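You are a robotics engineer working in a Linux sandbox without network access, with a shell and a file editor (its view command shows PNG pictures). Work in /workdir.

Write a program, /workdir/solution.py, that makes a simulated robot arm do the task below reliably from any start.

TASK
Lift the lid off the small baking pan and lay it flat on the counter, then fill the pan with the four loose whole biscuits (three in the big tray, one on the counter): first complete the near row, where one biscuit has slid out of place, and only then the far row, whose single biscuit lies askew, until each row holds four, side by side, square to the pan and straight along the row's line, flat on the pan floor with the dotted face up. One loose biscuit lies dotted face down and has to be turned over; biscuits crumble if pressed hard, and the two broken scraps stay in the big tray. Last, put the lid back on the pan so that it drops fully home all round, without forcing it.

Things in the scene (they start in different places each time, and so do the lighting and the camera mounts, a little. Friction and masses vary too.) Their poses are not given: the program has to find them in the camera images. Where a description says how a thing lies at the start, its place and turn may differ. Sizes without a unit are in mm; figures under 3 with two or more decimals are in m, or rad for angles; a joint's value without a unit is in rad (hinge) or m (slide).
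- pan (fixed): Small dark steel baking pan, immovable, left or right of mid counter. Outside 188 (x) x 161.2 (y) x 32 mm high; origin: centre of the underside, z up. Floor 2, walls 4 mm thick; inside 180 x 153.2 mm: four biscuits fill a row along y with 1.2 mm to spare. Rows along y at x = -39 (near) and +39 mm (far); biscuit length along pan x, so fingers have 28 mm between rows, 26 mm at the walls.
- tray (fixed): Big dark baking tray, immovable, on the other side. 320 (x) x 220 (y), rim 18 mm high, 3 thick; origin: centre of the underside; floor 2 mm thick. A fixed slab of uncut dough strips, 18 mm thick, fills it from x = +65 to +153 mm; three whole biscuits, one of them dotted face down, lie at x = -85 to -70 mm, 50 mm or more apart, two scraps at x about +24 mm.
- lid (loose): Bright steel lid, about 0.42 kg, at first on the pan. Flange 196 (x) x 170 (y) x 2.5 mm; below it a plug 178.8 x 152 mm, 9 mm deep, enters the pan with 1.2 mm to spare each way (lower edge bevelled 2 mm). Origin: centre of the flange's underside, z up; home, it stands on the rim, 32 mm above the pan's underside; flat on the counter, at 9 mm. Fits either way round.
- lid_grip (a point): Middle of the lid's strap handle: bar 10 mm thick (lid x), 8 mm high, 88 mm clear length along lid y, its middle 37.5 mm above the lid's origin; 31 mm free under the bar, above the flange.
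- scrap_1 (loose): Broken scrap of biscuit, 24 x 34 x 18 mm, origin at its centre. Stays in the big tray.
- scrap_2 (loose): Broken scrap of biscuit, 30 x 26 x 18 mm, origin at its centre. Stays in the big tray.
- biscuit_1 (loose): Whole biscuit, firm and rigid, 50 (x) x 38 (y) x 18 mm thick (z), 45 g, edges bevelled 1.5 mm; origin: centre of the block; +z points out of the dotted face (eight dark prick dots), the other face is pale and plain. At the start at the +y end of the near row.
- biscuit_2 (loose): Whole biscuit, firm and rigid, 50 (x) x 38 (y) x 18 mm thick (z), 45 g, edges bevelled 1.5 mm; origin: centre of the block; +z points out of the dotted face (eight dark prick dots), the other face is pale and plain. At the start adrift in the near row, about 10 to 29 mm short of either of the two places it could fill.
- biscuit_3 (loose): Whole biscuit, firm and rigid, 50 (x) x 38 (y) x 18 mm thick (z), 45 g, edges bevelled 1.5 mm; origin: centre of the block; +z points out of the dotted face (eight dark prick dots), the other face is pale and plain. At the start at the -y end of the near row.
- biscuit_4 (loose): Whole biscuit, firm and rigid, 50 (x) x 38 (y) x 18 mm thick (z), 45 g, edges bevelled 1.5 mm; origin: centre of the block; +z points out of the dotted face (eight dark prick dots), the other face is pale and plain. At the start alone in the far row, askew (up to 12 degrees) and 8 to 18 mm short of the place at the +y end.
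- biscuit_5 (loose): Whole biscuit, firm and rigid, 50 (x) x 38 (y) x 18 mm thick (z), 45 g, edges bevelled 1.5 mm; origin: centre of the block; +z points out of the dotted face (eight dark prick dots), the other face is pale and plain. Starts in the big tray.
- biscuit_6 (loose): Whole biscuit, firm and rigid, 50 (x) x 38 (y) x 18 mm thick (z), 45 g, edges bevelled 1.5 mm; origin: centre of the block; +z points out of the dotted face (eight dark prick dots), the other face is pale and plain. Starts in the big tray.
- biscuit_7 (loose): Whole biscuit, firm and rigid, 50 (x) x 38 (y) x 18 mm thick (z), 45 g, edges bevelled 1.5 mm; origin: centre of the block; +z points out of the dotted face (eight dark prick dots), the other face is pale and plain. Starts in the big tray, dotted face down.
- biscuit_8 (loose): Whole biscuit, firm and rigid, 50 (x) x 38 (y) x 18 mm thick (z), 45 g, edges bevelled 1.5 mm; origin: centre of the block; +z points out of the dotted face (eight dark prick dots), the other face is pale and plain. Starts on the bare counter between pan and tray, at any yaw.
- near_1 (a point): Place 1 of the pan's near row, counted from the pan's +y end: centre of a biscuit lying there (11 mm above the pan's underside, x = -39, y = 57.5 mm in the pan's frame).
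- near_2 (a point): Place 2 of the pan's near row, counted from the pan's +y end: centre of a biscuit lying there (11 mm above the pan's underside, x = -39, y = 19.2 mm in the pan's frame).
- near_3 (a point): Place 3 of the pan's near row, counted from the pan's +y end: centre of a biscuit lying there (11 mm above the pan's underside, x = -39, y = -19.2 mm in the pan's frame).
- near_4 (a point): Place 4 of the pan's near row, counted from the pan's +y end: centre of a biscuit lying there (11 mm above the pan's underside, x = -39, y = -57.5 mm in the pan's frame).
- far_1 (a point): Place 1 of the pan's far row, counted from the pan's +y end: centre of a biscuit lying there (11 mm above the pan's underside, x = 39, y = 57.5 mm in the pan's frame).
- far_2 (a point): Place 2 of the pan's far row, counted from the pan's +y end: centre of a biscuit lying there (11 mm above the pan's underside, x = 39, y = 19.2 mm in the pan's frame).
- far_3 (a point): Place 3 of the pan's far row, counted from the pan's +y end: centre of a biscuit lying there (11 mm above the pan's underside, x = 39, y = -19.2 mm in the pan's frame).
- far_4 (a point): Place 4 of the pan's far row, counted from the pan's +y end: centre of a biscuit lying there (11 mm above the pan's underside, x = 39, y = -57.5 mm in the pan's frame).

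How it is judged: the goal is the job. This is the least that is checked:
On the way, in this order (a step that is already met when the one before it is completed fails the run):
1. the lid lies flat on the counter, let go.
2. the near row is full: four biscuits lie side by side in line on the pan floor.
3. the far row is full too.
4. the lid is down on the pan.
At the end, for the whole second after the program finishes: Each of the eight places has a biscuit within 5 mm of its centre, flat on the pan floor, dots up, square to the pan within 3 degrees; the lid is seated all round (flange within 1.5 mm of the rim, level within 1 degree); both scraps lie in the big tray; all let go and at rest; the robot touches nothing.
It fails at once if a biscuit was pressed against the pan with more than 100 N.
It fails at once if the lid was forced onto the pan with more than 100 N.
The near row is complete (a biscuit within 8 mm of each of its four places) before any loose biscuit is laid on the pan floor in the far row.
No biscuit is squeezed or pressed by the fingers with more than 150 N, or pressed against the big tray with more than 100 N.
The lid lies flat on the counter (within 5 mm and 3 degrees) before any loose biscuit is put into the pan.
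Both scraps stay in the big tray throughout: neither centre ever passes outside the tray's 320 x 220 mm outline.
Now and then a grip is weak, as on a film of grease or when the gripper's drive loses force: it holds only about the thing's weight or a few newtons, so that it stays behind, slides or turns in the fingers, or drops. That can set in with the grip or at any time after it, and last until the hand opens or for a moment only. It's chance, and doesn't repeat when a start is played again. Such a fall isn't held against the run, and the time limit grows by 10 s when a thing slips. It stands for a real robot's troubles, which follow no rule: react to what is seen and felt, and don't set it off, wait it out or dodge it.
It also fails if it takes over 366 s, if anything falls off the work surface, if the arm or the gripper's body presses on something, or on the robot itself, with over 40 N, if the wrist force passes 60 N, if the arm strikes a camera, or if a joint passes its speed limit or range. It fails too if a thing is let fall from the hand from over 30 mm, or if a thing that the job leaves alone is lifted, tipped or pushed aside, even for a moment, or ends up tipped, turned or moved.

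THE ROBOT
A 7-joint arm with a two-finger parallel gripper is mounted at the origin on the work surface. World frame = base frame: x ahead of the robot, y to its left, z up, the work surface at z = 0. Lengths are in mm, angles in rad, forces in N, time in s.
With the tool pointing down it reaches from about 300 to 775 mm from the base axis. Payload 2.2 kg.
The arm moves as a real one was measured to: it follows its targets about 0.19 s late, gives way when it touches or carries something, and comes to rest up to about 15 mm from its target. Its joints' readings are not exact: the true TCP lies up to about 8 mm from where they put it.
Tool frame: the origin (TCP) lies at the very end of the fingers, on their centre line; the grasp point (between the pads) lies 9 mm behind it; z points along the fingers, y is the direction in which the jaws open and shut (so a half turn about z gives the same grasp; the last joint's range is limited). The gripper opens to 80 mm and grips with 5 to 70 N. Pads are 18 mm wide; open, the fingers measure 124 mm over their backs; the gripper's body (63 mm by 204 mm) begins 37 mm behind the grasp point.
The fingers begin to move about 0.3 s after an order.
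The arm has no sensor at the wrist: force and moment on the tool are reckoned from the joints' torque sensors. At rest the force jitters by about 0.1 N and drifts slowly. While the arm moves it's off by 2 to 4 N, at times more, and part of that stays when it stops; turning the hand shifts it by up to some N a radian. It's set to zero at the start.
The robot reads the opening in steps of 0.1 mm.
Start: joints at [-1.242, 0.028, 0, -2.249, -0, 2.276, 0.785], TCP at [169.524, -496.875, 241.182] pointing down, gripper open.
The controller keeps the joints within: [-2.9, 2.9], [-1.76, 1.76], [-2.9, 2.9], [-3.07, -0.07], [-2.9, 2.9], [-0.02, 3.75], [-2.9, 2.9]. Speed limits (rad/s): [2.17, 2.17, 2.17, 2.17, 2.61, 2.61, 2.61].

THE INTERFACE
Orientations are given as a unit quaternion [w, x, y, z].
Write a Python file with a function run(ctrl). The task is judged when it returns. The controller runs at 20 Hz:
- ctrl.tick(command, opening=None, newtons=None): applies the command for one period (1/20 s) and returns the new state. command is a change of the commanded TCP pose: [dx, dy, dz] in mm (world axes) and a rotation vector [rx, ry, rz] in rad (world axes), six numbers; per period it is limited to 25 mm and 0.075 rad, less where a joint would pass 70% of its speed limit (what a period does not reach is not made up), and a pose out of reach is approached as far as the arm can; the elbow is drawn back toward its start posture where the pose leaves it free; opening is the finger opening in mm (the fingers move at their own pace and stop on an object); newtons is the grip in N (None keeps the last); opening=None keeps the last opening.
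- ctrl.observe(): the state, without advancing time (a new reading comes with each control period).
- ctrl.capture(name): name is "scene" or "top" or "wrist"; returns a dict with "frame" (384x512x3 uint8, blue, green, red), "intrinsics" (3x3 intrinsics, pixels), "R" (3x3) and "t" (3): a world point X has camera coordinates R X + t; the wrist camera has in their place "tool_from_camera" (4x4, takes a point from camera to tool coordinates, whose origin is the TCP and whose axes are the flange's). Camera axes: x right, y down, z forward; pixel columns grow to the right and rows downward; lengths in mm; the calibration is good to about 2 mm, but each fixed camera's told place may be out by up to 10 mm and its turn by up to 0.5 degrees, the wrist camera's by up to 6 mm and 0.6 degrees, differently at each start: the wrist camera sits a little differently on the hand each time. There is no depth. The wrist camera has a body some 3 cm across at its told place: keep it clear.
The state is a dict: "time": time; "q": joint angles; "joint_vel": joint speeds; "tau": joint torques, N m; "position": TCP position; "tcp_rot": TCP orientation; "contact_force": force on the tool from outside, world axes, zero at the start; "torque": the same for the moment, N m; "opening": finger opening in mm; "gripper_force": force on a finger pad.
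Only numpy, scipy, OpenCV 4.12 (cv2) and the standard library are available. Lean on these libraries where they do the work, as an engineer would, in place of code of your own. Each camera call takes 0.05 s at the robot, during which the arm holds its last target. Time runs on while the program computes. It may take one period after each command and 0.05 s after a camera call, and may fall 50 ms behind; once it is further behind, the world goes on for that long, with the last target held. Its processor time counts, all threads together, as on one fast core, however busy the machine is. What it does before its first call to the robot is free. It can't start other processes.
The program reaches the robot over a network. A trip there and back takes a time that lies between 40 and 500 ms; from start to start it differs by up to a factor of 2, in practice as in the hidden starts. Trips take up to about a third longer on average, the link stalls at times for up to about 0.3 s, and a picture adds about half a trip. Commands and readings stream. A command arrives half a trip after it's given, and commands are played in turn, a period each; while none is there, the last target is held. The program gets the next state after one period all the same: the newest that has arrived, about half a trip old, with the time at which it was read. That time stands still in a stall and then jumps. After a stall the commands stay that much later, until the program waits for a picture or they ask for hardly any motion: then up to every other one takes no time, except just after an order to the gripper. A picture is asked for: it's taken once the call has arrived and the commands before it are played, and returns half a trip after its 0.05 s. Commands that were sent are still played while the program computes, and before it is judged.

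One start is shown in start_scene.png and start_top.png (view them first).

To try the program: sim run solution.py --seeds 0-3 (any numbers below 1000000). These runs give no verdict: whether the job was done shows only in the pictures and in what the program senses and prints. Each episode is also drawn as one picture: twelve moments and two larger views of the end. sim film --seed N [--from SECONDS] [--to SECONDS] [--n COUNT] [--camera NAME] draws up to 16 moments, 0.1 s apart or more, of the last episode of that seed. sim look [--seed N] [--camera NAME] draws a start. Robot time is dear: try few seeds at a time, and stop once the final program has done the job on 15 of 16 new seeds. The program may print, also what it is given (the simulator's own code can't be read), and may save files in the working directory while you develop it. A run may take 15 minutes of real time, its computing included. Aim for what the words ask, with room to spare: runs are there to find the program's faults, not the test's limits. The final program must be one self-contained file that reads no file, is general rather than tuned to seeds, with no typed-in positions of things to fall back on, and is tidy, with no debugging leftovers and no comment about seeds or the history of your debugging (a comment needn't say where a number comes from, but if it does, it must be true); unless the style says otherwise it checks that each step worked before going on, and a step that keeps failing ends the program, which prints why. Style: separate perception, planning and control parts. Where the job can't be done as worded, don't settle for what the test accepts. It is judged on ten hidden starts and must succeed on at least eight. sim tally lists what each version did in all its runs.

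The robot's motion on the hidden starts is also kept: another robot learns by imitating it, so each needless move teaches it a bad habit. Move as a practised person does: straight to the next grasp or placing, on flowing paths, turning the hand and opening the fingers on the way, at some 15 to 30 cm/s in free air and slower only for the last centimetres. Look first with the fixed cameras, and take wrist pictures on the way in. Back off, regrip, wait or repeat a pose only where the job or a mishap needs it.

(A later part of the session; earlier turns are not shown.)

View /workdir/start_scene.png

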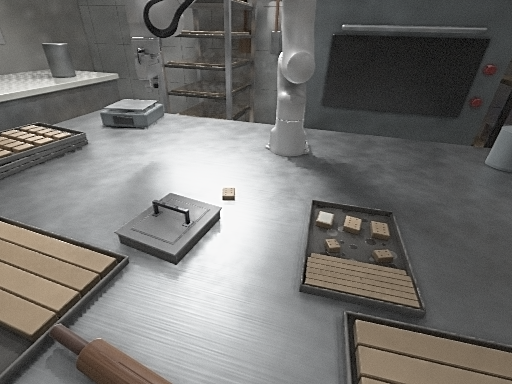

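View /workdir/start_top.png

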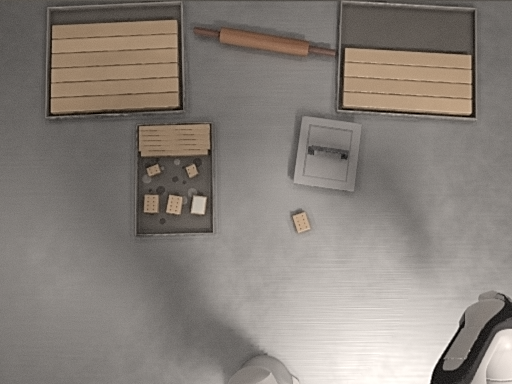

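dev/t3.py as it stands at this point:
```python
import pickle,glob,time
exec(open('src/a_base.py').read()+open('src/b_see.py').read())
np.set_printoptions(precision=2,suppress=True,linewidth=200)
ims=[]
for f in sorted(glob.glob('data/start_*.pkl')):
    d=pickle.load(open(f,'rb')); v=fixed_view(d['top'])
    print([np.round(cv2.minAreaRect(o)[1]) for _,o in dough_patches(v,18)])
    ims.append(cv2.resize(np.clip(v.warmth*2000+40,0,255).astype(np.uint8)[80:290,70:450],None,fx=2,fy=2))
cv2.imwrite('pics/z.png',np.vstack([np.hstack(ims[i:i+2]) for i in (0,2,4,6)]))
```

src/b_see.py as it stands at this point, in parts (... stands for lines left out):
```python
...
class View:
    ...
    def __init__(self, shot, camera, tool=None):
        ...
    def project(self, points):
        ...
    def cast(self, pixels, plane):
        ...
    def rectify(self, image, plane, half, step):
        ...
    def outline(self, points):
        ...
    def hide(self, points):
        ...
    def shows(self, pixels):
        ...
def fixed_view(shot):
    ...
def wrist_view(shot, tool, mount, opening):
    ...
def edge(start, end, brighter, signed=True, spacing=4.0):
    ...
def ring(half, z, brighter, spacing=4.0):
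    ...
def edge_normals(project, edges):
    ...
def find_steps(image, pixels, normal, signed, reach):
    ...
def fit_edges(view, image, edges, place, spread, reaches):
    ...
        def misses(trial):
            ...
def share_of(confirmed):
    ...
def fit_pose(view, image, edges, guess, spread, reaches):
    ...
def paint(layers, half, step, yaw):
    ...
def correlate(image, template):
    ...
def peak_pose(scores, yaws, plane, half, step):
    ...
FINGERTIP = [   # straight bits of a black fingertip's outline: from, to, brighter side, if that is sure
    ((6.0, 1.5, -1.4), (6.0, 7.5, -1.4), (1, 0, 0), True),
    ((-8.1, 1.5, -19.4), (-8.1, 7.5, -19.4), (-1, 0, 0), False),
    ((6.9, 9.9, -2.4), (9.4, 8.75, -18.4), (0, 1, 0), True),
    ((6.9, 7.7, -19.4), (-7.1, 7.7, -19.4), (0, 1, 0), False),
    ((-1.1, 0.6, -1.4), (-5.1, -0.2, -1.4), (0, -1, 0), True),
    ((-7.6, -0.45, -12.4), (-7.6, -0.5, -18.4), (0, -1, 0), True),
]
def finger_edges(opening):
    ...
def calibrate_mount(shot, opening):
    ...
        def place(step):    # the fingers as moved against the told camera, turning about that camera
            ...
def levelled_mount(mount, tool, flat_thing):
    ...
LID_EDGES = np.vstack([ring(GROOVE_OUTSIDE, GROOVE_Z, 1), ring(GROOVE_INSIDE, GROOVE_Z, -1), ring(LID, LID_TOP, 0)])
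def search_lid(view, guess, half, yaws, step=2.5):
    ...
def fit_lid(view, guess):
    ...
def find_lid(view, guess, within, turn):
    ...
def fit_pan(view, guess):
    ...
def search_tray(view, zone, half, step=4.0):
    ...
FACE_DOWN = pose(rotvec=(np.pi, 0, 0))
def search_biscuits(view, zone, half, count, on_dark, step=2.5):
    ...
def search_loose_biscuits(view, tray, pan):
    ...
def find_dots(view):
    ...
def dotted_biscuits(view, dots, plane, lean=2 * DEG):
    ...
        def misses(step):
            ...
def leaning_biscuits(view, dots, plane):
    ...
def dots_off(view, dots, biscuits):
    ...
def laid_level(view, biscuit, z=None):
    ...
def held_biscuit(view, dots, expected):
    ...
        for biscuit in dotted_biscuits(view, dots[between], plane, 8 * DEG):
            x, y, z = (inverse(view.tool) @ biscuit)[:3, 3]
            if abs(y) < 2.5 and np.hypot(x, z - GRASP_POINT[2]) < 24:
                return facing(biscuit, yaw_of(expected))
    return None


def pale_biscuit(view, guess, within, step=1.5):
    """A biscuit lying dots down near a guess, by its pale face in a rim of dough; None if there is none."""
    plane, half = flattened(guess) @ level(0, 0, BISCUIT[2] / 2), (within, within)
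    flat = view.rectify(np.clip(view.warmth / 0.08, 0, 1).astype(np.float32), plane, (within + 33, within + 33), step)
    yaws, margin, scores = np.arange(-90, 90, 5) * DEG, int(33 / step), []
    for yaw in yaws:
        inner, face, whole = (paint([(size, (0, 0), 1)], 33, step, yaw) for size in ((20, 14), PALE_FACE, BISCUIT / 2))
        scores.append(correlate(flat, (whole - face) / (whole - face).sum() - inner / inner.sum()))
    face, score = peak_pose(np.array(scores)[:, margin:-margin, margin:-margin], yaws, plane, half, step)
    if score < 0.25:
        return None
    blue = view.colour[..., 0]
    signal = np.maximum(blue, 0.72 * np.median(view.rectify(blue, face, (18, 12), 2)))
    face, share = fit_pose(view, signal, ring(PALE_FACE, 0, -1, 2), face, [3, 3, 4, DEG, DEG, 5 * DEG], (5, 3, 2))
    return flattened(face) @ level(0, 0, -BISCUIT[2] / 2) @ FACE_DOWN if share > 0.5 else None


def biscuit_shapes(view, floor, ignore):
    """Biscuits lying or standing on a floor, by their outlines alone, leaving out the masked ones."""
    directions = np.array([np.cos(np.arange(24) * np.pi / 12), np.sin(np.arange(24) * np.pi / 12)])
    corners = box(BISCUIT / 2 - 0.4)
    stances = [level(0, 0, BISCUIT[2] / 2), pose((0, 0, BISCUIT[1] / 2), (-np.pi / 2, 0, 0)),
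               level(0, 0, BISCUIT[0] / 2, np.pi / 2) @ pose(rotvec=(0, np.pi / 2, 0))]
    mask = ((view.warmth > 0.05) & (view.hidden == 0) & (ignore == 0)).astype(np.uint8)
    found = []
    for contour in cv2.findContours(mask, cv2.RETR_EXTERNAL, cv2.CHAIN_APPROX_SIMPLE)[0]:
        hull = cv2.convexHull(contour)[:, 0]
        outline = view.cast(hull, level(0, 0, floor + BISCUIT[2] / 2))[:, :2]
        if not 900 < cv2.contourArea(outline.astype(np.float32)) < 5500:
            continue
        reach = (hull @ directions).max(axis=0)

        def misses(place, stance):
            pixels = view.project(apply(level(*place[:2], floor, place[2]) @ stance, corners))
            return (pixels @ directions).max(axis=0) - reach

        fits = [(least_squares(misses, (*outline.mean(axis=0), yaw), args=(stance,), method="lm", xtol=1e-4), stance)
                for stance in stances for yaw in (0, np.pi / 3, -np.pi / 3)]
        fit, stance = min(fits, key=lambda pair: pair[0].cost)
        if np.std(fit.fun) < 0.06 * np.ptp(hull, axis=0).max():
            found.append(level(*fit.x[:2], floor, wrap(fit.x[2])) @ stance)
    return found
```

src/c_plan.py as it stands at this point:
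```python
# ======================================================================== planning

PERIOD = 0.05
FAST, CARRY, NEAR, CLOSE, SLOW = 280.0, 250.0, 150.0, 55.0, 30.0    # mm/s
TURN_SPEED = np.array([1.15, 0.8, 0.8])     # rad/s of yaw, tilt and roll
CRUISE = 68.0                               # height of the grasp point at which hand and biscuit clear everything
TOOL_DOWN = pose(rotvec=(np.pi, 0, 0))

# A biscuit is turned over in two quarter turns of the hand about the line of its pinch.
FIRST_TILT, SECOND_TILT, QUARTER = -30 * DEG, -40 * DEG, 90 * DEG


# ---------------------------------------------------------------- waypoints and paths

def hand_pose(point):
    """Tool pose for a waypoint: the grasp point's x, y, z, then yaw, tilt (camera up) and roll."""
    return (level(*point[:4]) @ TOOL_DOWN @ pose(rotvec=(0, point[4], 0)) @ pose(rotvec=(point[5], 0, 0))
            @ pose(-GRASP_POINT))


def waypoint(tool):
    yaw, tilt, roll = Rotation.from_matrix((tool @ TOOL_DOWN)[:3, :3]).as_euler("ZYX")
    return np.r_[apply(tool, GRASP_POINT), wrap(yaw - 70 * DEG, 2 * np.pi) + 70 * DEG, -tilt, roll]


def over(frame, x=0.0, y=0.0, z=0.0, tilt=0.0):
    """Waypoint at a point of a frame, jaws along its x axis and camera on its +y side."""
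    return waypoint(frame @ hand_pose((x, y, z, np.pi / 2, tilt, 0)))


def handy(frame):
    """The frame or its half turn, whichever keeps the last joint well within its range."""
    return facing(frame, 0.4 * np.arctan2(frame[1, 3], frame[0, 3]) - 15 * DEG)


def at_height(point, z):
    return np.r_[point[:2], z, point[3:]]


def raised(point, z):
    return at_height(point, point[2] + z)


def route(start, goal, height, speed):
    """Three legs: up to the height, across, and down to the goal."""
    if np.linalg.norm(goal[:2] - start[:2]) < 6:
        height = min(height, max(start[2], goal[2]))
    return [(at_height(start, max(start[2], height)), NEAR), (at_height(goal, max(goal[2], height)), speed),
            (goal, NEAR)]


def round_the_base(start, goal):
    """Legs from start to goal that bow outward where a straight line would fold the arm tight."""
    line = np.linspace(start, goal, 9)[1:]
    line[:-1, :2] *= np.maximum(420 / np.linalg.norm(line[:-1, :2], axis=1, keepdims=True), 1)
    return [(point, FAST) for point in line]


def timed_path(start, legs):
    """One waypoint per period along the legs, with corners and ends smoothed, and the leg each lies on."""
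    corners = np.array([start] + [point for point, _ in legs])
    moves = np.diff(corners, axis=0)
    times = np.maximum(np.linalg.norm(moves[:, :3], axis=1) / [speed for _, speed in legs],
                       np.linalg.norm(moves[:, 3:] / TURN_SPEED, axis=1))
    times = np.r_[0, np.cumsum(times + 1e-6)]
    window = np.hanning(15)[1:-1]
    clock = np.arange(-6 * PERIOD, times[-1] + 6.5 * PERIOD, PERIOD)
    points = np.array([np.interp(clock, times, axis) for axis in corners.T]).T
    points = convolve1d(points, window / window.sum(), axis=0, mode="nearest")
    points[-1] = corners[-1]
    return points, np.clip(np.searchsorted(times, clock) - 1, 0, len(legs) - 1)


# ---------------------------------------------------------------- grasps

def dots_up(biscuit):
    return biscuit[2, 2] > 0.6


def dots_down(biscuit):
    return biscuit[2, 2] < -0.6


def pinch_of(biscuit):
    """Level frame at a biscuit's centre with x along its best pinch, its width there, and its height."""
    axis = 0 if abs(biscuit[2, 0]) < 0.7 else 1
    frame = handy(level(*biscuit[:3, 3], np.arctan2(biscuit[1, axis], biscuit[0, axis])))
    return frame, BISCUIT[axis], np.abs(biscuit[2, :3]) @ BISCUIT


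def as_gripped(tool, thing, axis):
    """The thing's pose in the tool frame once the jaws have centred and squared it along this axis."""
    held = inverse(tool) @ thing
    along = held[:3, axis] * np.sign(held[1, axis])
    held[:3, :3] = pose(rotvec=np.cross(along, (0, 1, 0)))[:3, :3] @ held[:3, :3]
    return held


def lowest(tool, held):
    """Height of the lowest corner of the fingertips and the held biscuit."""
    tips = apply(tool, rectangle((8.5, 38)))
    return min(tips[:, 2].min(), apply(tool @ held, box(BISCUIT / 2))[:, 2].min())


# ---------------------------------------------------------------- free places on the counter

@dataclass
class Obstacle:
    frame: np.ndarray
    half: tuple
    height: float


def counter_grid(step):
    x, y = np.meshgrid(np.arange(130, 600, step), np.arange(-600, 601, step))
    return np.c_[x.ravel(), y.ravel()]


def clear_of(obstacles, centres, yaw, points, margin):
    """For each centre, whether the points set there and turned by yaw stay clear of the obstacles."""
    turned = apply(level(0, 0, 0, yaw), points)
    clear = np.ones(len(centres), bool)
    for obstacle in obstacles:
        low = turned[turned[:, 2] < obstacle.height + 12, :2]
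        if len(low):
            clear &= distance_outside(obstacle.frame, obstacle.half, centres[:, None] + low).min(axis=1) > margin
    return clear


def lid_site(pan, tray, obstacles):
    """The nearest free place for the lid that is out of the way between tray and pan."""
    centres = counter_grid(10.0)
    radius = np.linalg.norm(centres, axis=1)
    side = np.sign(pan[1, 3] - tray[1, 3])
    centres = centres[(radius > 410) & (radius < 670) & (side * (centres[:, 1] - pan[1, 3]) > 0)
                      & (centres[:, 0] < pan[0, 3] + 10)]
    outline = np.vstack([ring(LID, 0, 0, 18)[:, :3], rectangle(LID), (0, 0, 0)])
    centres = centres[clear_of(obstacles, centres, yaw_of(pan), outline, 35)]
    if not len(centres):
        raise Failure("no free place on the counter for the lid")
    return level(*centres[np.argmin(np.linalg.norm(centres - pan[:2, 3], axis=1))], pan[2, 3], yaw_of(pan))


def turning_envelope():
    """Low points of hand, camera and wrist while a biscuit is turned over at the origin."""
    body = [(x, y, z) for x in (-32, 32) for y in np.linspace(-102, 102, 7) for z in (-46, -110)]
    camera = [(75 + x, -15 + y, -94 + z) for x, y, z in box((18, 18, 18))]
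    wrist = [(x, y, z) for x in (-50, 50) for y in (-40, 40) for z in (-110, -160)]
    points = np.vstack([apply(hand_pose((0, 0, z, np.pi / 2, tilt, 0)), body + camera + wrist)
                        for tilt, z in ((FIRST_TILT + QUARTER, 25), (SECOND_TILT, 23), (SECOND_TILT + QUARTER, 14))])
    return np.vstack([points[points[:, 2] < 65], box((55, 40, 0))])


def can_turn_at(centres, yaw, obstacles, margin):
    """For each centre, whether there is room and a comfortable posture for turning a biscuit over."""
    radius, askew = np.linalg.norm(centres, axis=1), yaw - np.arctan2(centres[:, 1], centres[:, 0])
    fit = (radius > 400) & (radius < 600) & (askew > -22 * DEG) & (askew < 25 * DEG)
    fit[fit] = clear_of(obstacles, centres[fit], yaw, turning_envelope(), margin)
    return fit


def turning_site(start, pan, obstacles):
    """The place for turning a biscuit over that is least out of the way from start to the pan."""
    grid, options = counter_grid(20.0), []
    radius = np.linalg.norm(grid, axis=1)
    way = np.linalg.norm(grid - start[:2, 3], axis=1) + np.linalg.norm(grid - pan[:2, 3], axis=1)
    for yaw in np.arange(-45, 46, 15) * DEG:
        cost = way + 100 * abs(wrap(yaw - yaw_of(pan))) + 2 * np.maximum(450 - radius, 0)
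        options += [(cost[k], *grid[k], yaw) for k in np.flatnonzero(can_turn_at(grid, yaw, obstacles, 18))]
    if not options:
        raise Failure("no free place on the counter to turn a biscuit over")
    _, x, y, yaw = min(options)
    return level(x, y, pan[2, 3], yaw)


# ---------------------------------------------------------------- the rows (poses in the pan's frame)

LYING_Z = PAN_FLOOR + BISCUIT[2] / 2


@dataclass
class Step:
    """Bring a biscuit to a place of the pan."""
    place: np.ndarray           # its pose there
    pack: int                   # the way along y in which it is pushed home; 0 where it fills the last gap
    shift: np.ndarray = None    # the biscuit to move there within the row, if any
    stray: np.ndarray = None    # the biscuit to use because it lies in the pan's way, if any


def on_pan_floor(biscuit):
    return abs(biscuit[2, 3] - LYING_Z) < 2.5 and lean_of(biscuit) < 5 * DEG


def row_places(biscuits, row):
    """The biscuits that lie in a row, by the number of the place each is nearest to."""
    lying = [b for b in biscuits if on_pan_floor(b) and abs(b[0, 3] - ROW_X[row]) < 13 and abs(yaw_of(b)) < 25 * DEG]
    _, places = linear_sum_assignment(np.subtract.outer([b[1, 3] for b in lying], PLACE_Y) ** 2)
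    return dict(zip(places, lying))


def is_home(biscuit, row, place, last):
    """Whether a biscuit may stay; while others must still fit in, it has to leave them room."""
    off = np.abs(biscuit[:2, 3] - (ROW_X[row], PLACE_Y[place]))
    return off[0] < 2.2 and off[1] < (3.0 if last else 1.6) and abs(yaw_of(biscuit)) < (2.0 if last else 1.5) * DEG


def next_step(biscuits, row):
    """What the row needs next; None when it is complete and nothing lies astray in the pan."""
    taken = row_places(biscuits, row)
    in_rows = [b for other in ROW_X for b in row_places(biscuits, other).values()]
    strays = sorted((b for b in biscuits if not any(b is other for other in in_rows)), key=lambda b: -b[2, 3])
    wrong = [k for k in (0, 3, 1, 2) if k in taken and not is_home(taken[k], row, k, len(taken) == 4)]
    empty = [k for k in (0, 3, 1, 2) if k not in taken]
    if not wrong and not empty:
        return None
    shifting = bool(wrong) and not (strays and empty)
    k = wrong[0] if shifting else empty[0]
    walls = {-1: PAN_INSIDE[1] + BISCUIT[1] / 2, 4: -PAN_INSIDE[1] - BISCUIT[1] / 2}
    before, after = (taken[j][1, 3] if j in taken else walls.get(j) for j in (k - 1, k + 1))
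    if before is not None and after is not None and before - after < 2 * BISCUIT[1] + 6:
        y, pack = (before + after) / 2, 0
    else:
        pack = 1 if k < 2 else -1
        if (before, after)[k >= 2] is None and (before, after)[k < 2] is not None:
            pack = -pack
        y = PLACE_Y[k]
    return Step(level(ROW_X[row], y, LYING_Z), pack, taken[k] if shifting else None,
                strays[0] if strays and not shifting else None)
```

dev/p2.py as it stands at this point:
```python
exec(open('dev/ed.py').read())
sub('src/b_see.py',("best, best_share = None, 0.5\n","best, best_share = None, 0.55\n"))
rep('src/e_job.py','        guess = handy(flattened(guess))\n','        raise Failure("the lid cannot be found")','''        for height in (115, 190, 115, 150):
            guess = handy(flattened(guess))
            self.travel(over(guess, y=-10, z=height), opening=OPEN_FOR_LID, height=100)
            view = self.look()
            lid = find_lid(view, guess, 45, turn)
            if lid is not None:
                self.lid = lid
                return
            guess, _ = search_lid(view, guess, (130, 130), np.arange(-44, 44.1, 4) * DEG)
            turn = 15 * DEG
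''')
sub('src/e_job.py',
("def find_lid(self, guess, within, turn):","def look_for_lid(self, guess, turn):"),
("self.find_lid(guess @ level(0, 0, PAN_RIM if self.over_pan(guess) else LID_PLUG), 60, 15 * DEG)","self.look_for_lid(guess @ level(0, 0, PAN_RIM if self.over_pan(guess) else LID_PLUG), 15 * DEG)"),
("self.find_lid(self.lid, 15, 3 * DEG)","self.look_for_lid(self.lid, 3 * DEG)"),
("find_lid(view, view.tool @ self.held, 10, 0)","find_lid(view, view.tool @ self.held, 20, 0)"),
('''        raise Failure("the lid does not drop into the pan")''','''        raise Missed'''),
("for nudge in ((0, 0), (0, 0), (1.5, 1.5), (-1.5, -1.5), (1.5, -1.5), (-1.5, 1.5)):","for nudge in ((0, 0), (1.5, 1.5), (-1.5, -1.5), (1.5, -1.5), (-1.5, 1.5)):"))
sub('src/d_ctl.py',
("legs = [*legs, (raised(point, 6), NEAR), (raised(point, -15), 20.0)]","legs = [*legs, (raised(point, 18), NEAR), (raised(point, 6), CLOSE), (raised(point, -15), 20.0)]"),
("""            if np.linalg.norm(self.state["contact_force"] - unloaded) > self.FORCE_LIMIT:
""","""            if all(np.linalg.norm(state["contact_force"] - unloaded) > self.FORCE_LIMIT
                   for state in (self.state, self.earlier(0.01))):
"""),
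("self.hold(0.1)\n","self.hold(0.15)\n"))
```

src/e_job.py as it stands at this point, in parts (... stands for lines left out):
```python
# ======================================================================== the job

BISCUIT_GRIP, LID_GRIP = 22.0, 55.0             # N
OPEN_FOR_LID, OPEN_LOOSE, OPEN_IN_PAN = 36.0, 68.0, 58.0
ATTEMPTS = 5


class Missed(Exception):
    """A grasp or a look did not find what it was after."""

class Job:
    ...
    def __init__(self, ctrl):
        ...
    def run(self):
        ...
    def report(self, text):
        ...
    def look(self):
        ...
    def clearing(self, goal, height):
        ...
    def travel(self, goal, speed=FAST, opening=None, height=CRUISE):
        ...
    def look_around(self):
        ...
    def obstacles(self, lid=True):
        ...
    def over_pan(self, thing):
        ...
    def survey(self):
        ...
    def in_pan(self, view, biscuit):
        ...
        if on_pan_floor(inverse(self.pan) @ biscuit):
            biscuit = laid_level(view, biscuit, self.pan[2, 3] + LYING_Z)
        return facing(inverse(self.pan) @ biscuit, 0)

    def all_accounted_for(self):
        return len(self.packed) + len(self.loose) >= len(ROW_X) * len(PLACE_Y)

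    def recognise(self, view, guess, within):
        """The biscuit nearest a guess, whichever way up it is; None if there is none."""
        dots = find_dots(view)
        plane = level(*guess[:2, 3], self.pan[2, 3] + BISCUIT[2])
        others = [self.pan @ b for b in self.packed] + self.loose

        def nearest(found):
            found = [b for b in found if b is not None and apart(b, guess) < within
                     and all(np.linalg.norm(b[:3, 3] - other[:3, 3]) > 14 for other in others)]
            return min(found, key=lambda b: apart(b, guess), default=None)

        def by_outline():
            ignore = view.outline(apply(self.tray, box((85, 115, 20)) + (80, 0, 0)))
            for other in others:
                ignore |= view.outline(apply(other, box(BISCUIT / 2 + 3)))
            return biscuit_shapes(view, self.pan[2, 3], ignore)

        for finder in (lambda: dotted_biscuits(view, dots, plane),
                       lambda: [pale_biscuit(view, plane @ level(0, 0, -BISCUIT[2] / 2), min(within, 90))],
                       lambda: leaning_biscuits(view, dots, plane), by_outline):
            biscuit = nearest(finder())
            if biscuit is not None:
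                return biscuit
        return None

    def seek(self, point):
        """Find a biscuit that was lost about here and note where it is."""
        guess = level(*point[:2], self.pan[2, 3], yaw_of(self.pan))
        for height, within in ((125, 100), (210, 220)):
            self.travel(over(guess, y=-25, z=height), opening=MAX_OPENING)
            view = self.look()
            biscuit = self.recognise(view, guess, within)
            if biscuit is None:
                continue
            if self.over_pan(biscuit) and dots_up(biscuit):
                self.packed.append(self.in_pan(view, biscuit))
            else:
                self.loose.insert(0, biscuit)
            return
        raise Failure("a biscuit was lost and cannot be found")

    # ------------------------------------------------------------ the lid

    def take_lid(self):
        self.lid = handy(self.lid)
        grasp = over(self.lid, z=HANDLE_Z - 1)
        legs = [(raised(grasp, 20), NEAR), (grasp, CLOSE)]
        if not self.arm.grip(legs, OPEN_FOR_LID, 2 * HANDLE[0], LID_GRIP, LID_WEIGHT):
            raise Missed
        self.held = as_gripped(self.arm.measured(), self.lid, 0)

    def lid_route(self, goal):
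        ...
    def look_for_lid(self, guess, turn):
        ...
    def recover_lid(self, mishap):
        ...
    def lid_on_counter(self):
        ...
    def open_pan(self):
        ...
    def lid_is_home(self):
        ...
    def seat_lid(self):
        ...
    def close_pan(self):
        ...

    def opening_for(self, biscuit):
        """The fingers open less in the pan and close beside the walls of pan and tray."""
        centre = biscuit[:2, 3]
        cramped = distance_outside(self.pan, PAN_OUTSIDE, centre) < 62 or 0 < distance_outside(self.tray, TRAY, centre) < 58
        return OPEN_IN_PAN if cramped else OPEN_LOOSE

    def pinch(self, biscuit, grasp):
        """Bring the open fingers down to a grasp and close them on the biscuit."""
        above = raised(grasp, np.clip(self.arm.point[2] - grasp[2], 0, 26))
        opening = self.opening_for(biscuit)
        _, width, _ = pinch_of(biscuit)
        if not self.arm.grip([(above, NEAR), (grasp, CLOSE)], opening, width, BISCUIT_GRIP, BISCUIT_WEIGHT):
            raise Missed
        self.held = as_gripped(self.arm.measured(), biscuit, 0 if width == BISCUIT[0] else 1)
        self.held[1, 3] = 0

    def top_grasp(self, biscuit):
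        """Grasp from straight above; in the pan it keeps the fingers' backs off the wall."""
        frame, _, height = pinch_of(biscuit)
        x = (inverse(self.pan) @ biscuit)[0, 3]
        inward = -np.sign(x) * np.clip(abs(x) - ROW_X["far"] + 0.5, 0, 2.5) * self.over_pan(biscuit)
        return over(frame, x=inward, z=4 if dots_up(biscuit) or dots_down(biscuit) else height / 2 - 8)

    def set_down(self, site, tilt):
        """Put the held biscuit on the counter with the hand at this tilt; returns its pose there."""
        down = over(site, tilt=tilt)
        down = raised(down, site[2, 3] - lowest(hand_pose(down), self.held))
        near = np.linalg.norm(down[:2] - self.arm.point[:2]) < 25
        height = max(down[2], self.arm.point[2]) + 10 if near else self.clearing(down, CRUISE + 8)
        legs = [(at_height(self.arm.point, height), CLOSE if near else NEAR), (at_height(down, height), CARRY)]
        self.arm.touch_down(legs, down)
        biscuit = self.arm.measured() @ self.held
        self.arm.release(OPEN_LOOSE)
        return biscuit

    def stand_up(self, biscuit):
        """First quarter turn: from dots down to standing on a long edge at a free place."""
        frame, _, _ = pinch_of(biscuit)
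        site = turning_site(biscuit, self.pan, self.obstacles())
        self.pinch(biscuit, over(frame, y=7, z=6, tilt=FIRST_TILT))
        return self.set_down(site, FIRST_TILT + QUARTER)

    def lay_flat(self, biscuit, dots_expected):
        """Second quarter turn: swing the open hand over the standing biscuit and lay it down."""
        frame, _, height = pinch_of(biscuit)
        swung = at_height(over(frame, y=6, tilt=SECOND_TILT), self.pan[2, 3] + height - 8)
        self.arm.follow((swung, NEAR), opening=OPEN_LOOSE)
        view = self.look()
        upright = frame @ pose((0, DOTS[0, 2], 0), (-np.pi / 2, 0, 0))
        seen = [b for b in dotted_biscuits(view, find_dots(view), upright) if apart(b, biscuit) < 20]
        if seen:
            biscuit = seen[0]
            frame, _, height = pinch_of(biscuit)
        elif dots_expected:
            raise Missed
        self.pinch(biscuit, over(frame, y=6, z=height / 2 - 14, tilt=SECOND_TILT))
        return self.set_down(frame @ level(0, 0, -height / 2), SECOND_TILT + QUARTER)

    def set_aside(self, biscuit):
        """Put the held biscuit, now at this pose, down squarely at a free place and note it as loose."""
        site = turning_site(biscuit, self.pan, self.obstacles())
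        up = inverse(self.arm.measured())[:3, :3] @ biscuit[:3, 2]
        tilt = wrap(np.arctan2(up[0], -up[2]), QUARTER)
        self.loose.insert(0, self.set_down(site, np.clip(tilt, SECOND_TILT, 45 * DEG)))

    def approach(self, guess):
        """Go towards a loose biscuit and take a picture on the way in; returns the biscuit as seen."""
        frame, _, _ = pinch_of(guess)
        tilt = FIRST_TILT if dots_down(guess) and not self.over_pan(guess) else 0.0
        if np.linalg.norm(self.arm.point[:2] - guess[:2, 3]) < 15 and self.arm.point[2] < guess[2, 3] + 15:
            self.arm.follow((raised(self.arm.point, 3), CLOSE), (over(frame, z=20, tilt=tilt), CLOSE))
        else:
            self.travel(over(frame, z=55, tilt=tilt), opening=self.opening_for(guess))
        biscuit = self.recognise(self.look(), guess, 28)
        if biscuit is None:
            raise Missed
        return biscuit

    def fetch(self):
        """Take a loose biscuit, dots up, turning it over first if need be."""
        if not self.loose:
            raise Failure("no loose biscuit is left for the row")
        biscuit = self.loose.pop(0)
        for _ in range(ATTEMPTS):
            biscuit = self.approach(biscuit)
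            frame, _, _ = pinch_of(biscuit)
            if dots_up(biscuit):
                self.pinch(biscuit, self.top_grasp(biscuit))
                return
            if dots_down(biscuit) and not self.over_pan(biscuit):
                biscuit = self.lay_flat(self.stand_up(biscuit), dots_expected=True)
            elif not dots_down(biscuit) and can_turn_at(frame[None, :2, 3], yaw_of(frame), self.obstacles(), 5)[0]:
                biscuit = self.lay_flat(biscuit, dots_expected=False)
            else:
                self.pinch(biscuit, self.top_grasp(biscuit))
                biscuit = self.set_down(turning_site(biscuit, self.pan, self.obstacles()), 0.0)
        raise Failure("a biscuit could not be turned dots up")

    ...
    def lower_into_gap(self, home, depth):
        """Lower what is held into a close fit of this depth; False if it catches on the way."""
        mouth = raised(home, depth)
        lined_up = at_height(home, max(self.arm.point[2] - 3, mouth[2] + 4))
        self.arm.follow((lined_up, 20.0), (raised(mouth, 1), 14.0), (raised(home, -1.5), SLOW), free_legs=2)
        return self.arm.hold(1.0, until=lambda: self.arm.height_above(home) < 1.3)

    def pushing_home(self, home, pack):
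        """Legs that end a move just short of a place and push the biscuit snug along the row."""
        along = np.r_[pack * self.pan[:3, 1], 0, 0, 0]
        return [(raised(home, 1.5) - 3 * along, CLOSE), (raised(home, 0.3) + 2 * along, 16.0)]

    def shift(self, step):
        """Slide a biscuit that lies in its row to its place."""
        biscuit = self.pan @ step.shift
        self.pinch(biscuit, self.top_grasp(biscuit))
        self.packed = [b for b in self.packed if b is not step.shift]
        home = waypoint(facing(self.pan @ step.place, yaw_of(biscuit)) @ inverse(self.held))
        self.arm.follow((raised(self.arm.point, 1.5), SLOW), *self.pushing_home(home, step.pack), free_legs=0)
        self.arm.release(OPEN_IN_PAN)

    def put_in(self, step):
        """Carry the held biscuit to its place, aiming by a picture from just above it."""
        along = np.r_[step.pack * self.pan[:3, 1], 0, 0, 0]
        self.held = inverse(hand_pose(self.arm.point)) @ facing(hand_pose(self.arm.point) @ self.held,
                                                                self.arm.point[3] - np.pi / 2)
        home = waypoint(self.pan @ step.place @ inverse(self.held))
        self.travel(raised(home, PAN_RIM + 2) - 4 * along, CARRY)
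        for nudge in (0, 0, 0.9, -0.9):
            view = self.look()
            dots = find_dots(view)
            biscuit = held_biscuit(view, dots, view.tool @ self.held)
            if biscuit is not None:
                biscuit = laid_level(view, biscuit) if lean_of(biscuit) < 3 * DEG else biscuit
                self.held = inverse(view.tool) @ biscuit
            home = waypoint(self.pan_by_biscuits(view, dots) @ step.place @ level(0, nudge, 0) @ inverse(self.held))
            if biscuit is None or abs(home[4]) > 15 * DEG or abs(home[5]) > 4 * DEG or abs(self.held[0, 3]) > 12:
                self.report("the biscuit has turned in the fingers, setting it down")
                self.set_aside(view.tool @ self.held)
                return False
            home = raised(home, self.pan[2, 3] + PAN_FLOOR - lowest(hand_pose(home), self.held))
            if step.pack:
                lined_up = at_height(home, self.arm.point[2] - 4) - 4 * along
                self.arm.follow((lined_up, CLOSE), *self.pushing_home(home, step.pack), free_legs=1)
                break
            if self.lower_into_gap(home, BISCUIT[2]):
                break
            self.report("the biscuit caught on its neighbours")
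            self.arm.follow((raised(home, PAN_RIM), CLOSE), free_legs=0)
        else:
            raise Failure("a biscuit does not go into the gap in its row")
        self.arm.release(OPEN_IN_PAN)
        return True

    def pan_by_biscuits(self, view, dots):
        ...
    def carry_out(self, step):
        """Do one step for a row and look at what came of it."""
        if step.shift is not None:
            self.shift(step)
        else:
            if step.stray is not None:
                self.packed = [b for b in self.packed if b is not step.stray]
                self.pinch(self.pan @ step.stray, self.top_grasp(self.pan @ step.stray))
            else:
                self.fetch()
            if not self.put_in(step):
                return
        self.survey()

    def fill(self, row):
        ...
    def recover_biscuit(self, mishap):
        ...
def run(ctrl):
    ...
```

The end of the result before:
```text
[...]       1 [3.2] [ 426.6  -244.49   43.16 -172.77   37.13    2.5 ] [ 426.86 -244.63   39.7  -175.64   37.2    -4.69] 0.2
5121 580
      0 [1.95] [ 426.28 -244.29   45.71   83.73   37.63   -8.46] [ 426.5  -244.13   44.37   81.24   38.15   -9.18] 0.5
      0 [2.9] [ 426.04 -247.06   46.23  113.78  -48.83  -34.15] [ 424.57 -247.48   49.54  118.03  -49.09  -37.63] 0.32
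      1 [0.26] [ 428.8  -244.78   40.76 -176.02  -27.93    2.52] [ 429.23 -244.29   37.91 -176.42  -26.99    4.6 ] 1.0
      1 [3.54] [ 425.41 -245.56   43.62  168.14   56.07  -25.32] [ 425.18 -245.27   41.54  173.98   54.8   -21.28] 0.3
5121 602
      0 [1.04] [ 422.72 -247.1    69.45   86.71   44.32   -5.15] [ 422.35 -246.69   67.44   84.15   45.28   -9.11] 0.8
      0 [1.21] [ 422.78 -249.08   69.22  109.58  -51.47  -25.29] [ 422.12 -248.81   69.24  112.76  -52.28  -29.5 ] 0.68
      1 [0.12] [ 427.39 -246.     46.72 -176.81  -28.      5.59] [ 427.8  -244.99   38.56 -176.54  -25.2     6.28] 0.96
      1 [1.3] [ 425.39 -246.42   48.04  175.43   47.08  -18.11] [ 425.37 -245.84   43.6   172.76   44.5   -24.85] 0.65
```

```bash
cd /workdir && cat > dev/p4.py <<'E'
exec(open('dev/ed.py').read())
rep('src/b_see.py','def pale_biscuit(','def biscuit_shapes','''def fit_pale_face(view, face, depth, lean):
    """The biscuit under a pale face whose pose is known roughly; None if the face's edges do not fit."""
    blue = view.colour[..., 0]
    signal = np.maximum(blue, 0.72 * np.median(view.rectify(blue, face, (18, 12), 2)))
    face, share = fit_pose(view, signal, ring(PALE_FACE, 0, -1, 2), face, [3, 3, depth, lean, lean, 5 * DEG], (5, 3, 2))
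    return face @ level(0, 0, -BISCUIT[2] / 2) @ FACE_DOWN if share > 0.55 else None


def pale_biscuit(view, plane, within, step=1.5):
    """A biscuit whose pale face, in its rim of dough, lies in the xy plane of a frame; None if there is none."""
    flat = view.rectify(np.clip(view.warmth / 0.08, 0, 1).astype(np.float32), plane, (within + 33, within + 33), step)
    yaws, margin, scores = np.arange(-90, 90, 5) * DEG, int(33 / step), []
    for yaw in yaws:
        inner, face, whole = (paint([(size, (0, 0), 1)], 33, step, yaw) for size in ((20, 14), PALE_FACE, BISCUIT / 2))
        scores.append(correlate(flat, (whole - face) / (whole - face).sum() - inner / inner.sum()))
    face, score = peak_pose(np.array(scores)[:, margin:-margin, margin:-margin], yaws, plane, (within, within), step)
    return fit_pale_face(view, face, 4, 0.01 * DEG) if score > 0.25 else None


def leaning_pale_biscuits(view):
    """Biscuits at any height and lean whose pale faces show as four-sided holes in the dough."""
    dough = cv2.dilate(((view.warmth > 0.04) & (view.hidden == 0)).astype(np.uint8), np.ones((3, 3), np.uint8))
    contours, family = cv2.findContours(dough, cv2.RETR_CCOMP, cv2.CHAIN_APPROX_NONE)
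    found = []
    for hole in (c for k, c in enumerate(contours) if family[0, k, 3] >= 0 and cv2.contourArea(c) > 400):
        corners = cv2.approxPolyN(hole, 4).reshape(-1, 2).astype(float)
        if len(corners) < 4:
            continue
        outward = corners - corners.mean(axis=0)
        corners += 2.5 * outward / np.linalg.norm(outward, axis=1, keepdims=True)
        solutions = [solution for k in (0, 1) for solution in zip(*cv2.solvePnPGeneric(
            rectangle(PALE_FACE), np.roll(corners, k, axis=0), view.intrinsics, None, flags=cv2.SOLVEPNP_IPPE)[1:])]
        turn, shift, miss = min(solutions, key=lambda solution: solution[2].item(), default=(0, 0, np.inf))
        if miss < 1.2:
            face = view.camera @ pose(shift.ravel(), turn.ravel())
            found.append(fit_pale_face(view, face @ FACE_DOWN if face[2, 2] < 0 else face, 15, 20 * DEG))
    return found


''')
rep('src/c_plan.py','def pinch_of(','def as_gripped','''def pinch_of(biscuit, axis=None):
    """Level frame at a biscuit's centre with x along one of its axes, the long one unless that is steep."""
    if axis is None:
        axis = 0 if abs(biscuit[2, 0]) < 0.7 else 1
    return handy(level(*biscuit[:3, 3], np.arctan2(biscuit[1, axis], biscuit[0, axis])))


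def extent(biscuit, direction=(0, 0, 1)):
    return np.abs(direction @ biscuit[:3, :3]) @ BISCUIT


def finger_clash(grasp, opening, obstacles, counter):
    """How far, summed over points on them, the open fingers at a grasp come too close to obstacles."""
    fingers = [(x, side * (opening / 2 + y), -z) for side in (-1, 1) for x in (-9, 0, 9)
               for z, back in ((0, 12), (10, 12), (20, 13), (32, 20)) for y in np.linspace(0, back, 4)]
    points = apply(hand_pose(grasp), fingers)
    room = [np.maximum(distance_outside(o.frame, o.half, points), points[:, 2] - counter - o.height) for o in obstacles]
    return np.maximum(2 - np.min(room, axis=0), 0).sum()


def top_grasp(biscuit, spare, obstacles, counter):
    """Grasp from straight above: lengthwise and central, unless a lean or obstacles make another better."""
    height = 4 if dots_up(biscuit) or dots_down(biscuit) else extent(biscuit) / 2 - 8
    options = []
    for axis, across, along, lift in product((0, 1), (0, -2, 2), (0, -9, 9), (0, 4, 7)):
        slope = abs(biscuit[2, axis])
        options.append((4 * axis + 20 * slope + 0.3 * abs(across) + 0.1 * abs(along) + 0.25 * lift,
                        axis, (across, along, height + lift - slope * BISCUIT[axis] / 4)))
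    best, best_cost = None, np.inf
    for cost, axis, point in sorted(options):
        if cost >= best_cost:
            break
        frame = pinch_of(biscuit, axis)
        grasp = over(frame, *point)
        cost += finger_clash(grasp, extent(biscuit, frame[:3, 0]) + spare, obstacles, counter) / 2
        if cost < best_cost:
            best, best_cost = grasp, cost
    return best


''')
sub('src/c_plan.py',('''def counter_grid(''','''def walls(frame, half, thickness, height):
    """The walls of an open box with this outside."""
    x, y, t = *half, thickness / 2
    return [Obstacle(frame @ level(*(side * np.array(centre)), 0), size, height)
            for centre, size in (((x - t, 0), (t, y)), ((0, y - t), (x, t))) for side in (-1, 1)]


def counter_grid('''))
f='src/e_job.py'
sub(f,("OPEN_FOR_LID, OPEN_LOOSE, OPEN_IN_PAN = 36.0, 68.0, 58.0","OPEN_FOR_LID, OPEN_LOOSE, OPEN_IN_PAN = 36.0, 68.0, 58.0    # mm"))
rep(f,'    def recognise(','    # ------------------------------------------------------------ the lid','''    def recognise(self, view, guess, within):
        """The biscuit nearest a guess that is not one of the known ones, whichever way up; None if there is none."""
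        plane = level(*guess[:2, 3], self.pan[2, 3] + BISCUIT[2])
        packed = [self.pan @ b for b in self.packed]
        dots = dots_off(view, find_dots(view), packed)
        flat = dotted_biscuits(view, dots, plane)

        def is_new(biscuit):
            offsets = [(biscuit - other)[:3, 3] * (1, 1, 2) for other in packed + self.loose]
            on_slab = distance_outside(self.tray @ level(110, 0, 0), (50, TRAY[1]), biscuit[:2, 3]) == 0
            return (apart(biscuit, guess) < within and 0 < biscuit[2, 3] - self.pan[2, 3] < 50 and not on_slab
                    and all(np.linalg.norm(offset) > 22 for offset in offsets))

        def by_outline():
            ignore = view.outline(apply(self.tray, box((85, 115, 20)) + (80, 0, 0)))
            for other in packed + self.loose:
                ignore |= view.outline(apply(other, box(BISCUIT / 2 + 3)))
            return biscuit_shapes(view, self.pan[2, 3], ignore)

        for finder in (lambda: flat, lambda: [pale_biscuit(view, plane, min(within, 90))],
                       lambda: leaning_pale_biscuits(view),
                       lambda: leaning_biscuits(view, dots_off(view, dots, flat), plane), by_outline):
            found = [biscuit for biscuit in finder() if biscuit is not None and is_new(biscuit)]
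            if found:
                return min(found, key=lambda biscuit: apart(biscuit, guess))
        return None

    def seek(self, point):
        """Find a biscuit that was lost about here, or else on the way from the tray, and note where it is."""
        tray = apply(self.tray, (-75, 0, 0))
        looks = [(point, -10, 125), (point, 50, 230), ((tray + self.pan[:3, 3]) / 2, 50, 230), (tray, 50, 230)]
        for centre, y, height in looks:
            guess = level(*centre[:2], self.pan[2, 3], yaw_of(self.pan))
            self.travel(over(guess, y=y, z=height), opening=MAX_OPENING)
            view = self.look()
            biscuit = self.recognise(view, guess, 1.2 * height)
            if biscuit is None:
                continue
            if self.over_pan(biscuit):
                self.packed.append(self.in_pan(view, biscuit))
            else:
                self.loose.insert(0, biscuit)
            return
        raise Failure("a biscuit was lost and cannot be found")

''')
rep(f,'    def pinch(','    def set_down','''    def beside(self, biscuit):
        """What the fingers could strike when they take this biscuit."""
        things = walls(self.pan, PAN_OUTSIDE, 4, PAN_RIM) + [Obstacle(self.lid, (12, 58), LID_PLUG + HANDLE_TOP)]
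        things += [Obstacle(flattened(self.pan @ b), BISCUIT / 2, b[2, 3] + extent(b) / 2) for b in self.packed]
        if distance_outside(self.tray, np.subtract(TRAY, (50, 12)), biscuit[:2, 3]) > 0:
            things += walls(self.tray, TRAY, 3, TRAY_RIM)
        return things

    def pinch(self, biscuit, grasp=None):
        """Bring the open fingers down to a grasp, by default the best from above, and close them on the biscuit."""
        spare = self.opening_for(biscuit) - BISCUIT[0]
        if grasp is None:
            grasp = top_grasp(biscuit, spare, self.beside(biscuit), self.pan[2, 3])
        jaws = hand_pose(grasp)[:3, 1]
        axis = np.argmax(np.abs(jaws @ biscuit[:3, :2]))
        legs = [(raised(grasp, np.clip(self.arm.point[2] - grasp[2], 0, 26)), NEAR), (grasp, CLOSE)]
        if abs(grasp[3] - self.arm.point[3]) > 30 * DEG:
            legs.insert(0, (raised(grasp, 50), NEAR))
        opening = min(extent(biscuit, jaws) + spare, MAX_OPENING)
        if not self.arm.grip(legs, opening, BISCUIT[axis], BISCUIT_GRIP, BISCUIT_WEIGHT):
            raise Missed
        self.held = as_gripped(self.arm.measured(), biscuit, axis)
        self.held[1, 3] = 0

    def first_grasp(self, biscuit):
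        """The tilted grasp with which a biscuit lying dots down is turned over; None if there is no room for it."""
        grasp = over(pinch_of(biscuit), y=7, z=6, tilt=FIRST_TILT)
        room = min(distance_outside(self.pan, PAN_OUTSIDE, grasp), distance_outside(self.lid, HANDLE, grasp))
        clash = finger_clash(grasp, self.opening_for(biscuit), self.beside(biscuit), self.pan[2, 3])
        return grasp if biscuit[2, 2] < -0.98 and room > 115 and clash == 0 else None

''')
sub(f,
('''    def stand_up(self, biscuit):
        """First quarter turn: from dots down to standing on a long edge at a free place."""
        frame, _, _ = pinch_of(biscuit)
''','''    def stand_up(self, biscuit):
        """First quarter turn: from dots down to standing on a long edge at a free place."""
'''),
("self.pinch(biscuit, over(frame, y=7, z=6, tilt=FIRST_TILT))","self.pinch(biscuit, self.first_grasp(biscuit))"),
("""        frame, _, height = pinch_of(biscuit)
        swung""","""        frame, height = pinch_of(biscuit), extent(biscuit)
        swung"""),
("""            frame, _, height = pinch_of(biscuit)
        elif""","""            frame, height = pinch_of(biscuit), extent(biscuit)
        elif"""),
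("""        frame, _, _ = pinch_of(guess)
        tilt = FIRST_TILT if dots_down(guess) and not self.over_pan(guess) else 0.0
        if np.linalg.norm(self.arm.point[:2] - guess[:2, 3]) < 15 and self.arm.point[2] < guess[2, 3] + 15:
""","""        frame = pinch_of(guess)
        tilt = 0.0 if self.first_grasp(guess) is None else FIRST_TILT
        off = np.abs(self.arm.point - over(frame))
        if off[:3].max() < 15 and off[3] < 20 * DEG:
"""),
("""            frame, _, _ = pinch_of(biscuit)
            if dots_up(biscuit):
                self.pinch(biscuit, self.top_grasp(biscuit))
                return
            if dots_down(biscuit) and not self.over_pan(biscuit):
""","""            frame = pinch_of(biscuit)
            if dots_up(biscuit):
                self.pinch(biscuit)
                return
            if self.first_grasp(biscuit) is not None:
"""),
("""                self.pinch(biscuit, self.top_grasp(biscuit))
                biscuit = self.set_down(turning_site(biscuit, self.pan, self.obstacles()), 0.0)
""","""                self.pinch(biscuit)
                biscuit = self.set_aside()
"""),
("""        self.pinch(biscuit, self.top_grasp(biscuit))
        self.packed = [b for b in self.packed if b is not step.shift]
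""","""        self.packed = [b for b in self.packed if b is not step.shift]
        self.pinch(biscuit)
        if not self.held_lengthwise():
            self.loose.insert(0, self.set_aside())
            return
"""),
("""                self.set_aside(view.tool @ self.held)
""","""                self.loose.insert(0, self.set_aside())
"""),
("""                self.pinch(self.pan @ step.stray, self.top_grasp(self.pan @ step.stray))
            else:
                self.fetch()
""","""                self.pinch(self.pan @ step.stray)
            else:
                self.fetch()
            if not self.held_lengthwise():
                self.loose.insert(0, self.set_aside())
                return
"""),
('''    def pushing_home(''','''    def held_lengthwise(self):
        """Whether the biscuit is held as it has to be for a row: by its ends, dots up."""
        return abs(self.held[1, 0]) > 0.9 and self.held[2, 2] < -0.6

    def pushing_home('''))
rep(f,'    def set_aside(','    def approach','''    def set_aside(self):
        """Put the held biscuit down squarely at a free place; returns its pose there."""
        site = turning_site(self.arm.measured(), self.pan, self.obstacles())
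        tilt = wrap(np.arctan2(self.held[0, 2], -self.held[2, 2]), QUARTER)
        return self.set_down(site, np.clip(tilt, SECOND_TILT, 45 * DEG))

''')
E
python3 dev/p4.py && grep -n "pinch_of\|top_grasp\|pale_biscuit" src/*.py | cut -c1-150; sed -n '/def carry_out/,/def run/p' src/e_job.py
```

```text
src/b_see.py:436:def pale_biscuit(view, plane, within, step=1.5):
src/b_see.py:447:def leaning_pale_biscuits(view):
src/c_plan.py:84:def pinch_of(biscuit, axis=None):
src/c_plan.py:104:def top_grasp(biscuit, spare, obstacles, counter):
src/c_plan.py:116:        frame = pinch_of(biscuit, axis)
src/e_job.py:132:        for finder in (lambda: flat, lambda: [pale_biscuit(view, plane, min(within, 90))],
src/e_job.py:133:                       lambda: leaning_pale_biscuits(view),
src/e_job.py:281:            grasp = top_grasp(biscuit, spare, self.beside(biscuit), self.pan[2, 3])
src/e_job.py:295:        grasp = over(pinch_of(biscuit), y=7, z=6, tilt=FIRST_TILT)
src/e_job.py:320:        frame, height = pinch_of(biscuit), extent(biscuit)
src/e_job.py:328:            frame, height = pinch_of(biscuit), extent(biscuit)
src/e_job.py:342:        frame = pinch_of(guess)
src/e_job.py:361:            frame = pinch_of(biscuit)
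    def carry_out(self, step):
        """Do one step for a row and look at what came of it."""
        if step.shift is not None:
            self.shift(step)
        else:
            if step.stray is not None:
                self.packed = [b for b in self.packed if b is not step.stray]
                self.pinch(self.pan @ step.stray)
            else:
                self.fetch()
            if not self.held_lengthwise():
                self.loose.insert(0, self.set_aside())
                return
            if not self.put_in(step):
                return
        self.survey()

    def fill(self, row):
        last_at = self.pan[:3, 3]
        for _ in range(4 + 2 * ATTEMPTS):
            try:
                if not self.all_accounted_for():
                    self.seek(last_at)
                step = next_step(self.packed, row)
                if step is None:
                    off = max(np.hypot(b[0, 3] - ROW_X[row], b[1, 3] - PLACE_Y[k])
                              for k, b in row_places(self.packed, row).items())
                    self.report(f"the {row} row is full, each biscuit within {off:.1f} mm of its place")
                    return
                self.carry_out(step)
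                last_at = (self.pan @ step.place)[:3, 3]
            except (Dropped, Blocked, Missed) as mishap:
                last_at = self.recover_biscuit(mishap)
        raise Failure(f"the {row} row could not be completed")

    def recover_biscuit(self, mishap):
        """Let go after a mishap and look into the pan if it happened there; returns where that was."""
        self.report(f"biscuit: {type(mishap).__name__.lower()}, looking for it again")
        point = mishap.args[0] if mishap.args else self.arm.point
        near_pan = distance_outside(self.pan, PAN_OUTSIDE, point[:2]) < 15
        self.arm.release(OPEN_IN_PAN if near_pan else OPEN_LOOSE)
        if near_pan:
            self.survey()
        return point


def run(ctrl):
```

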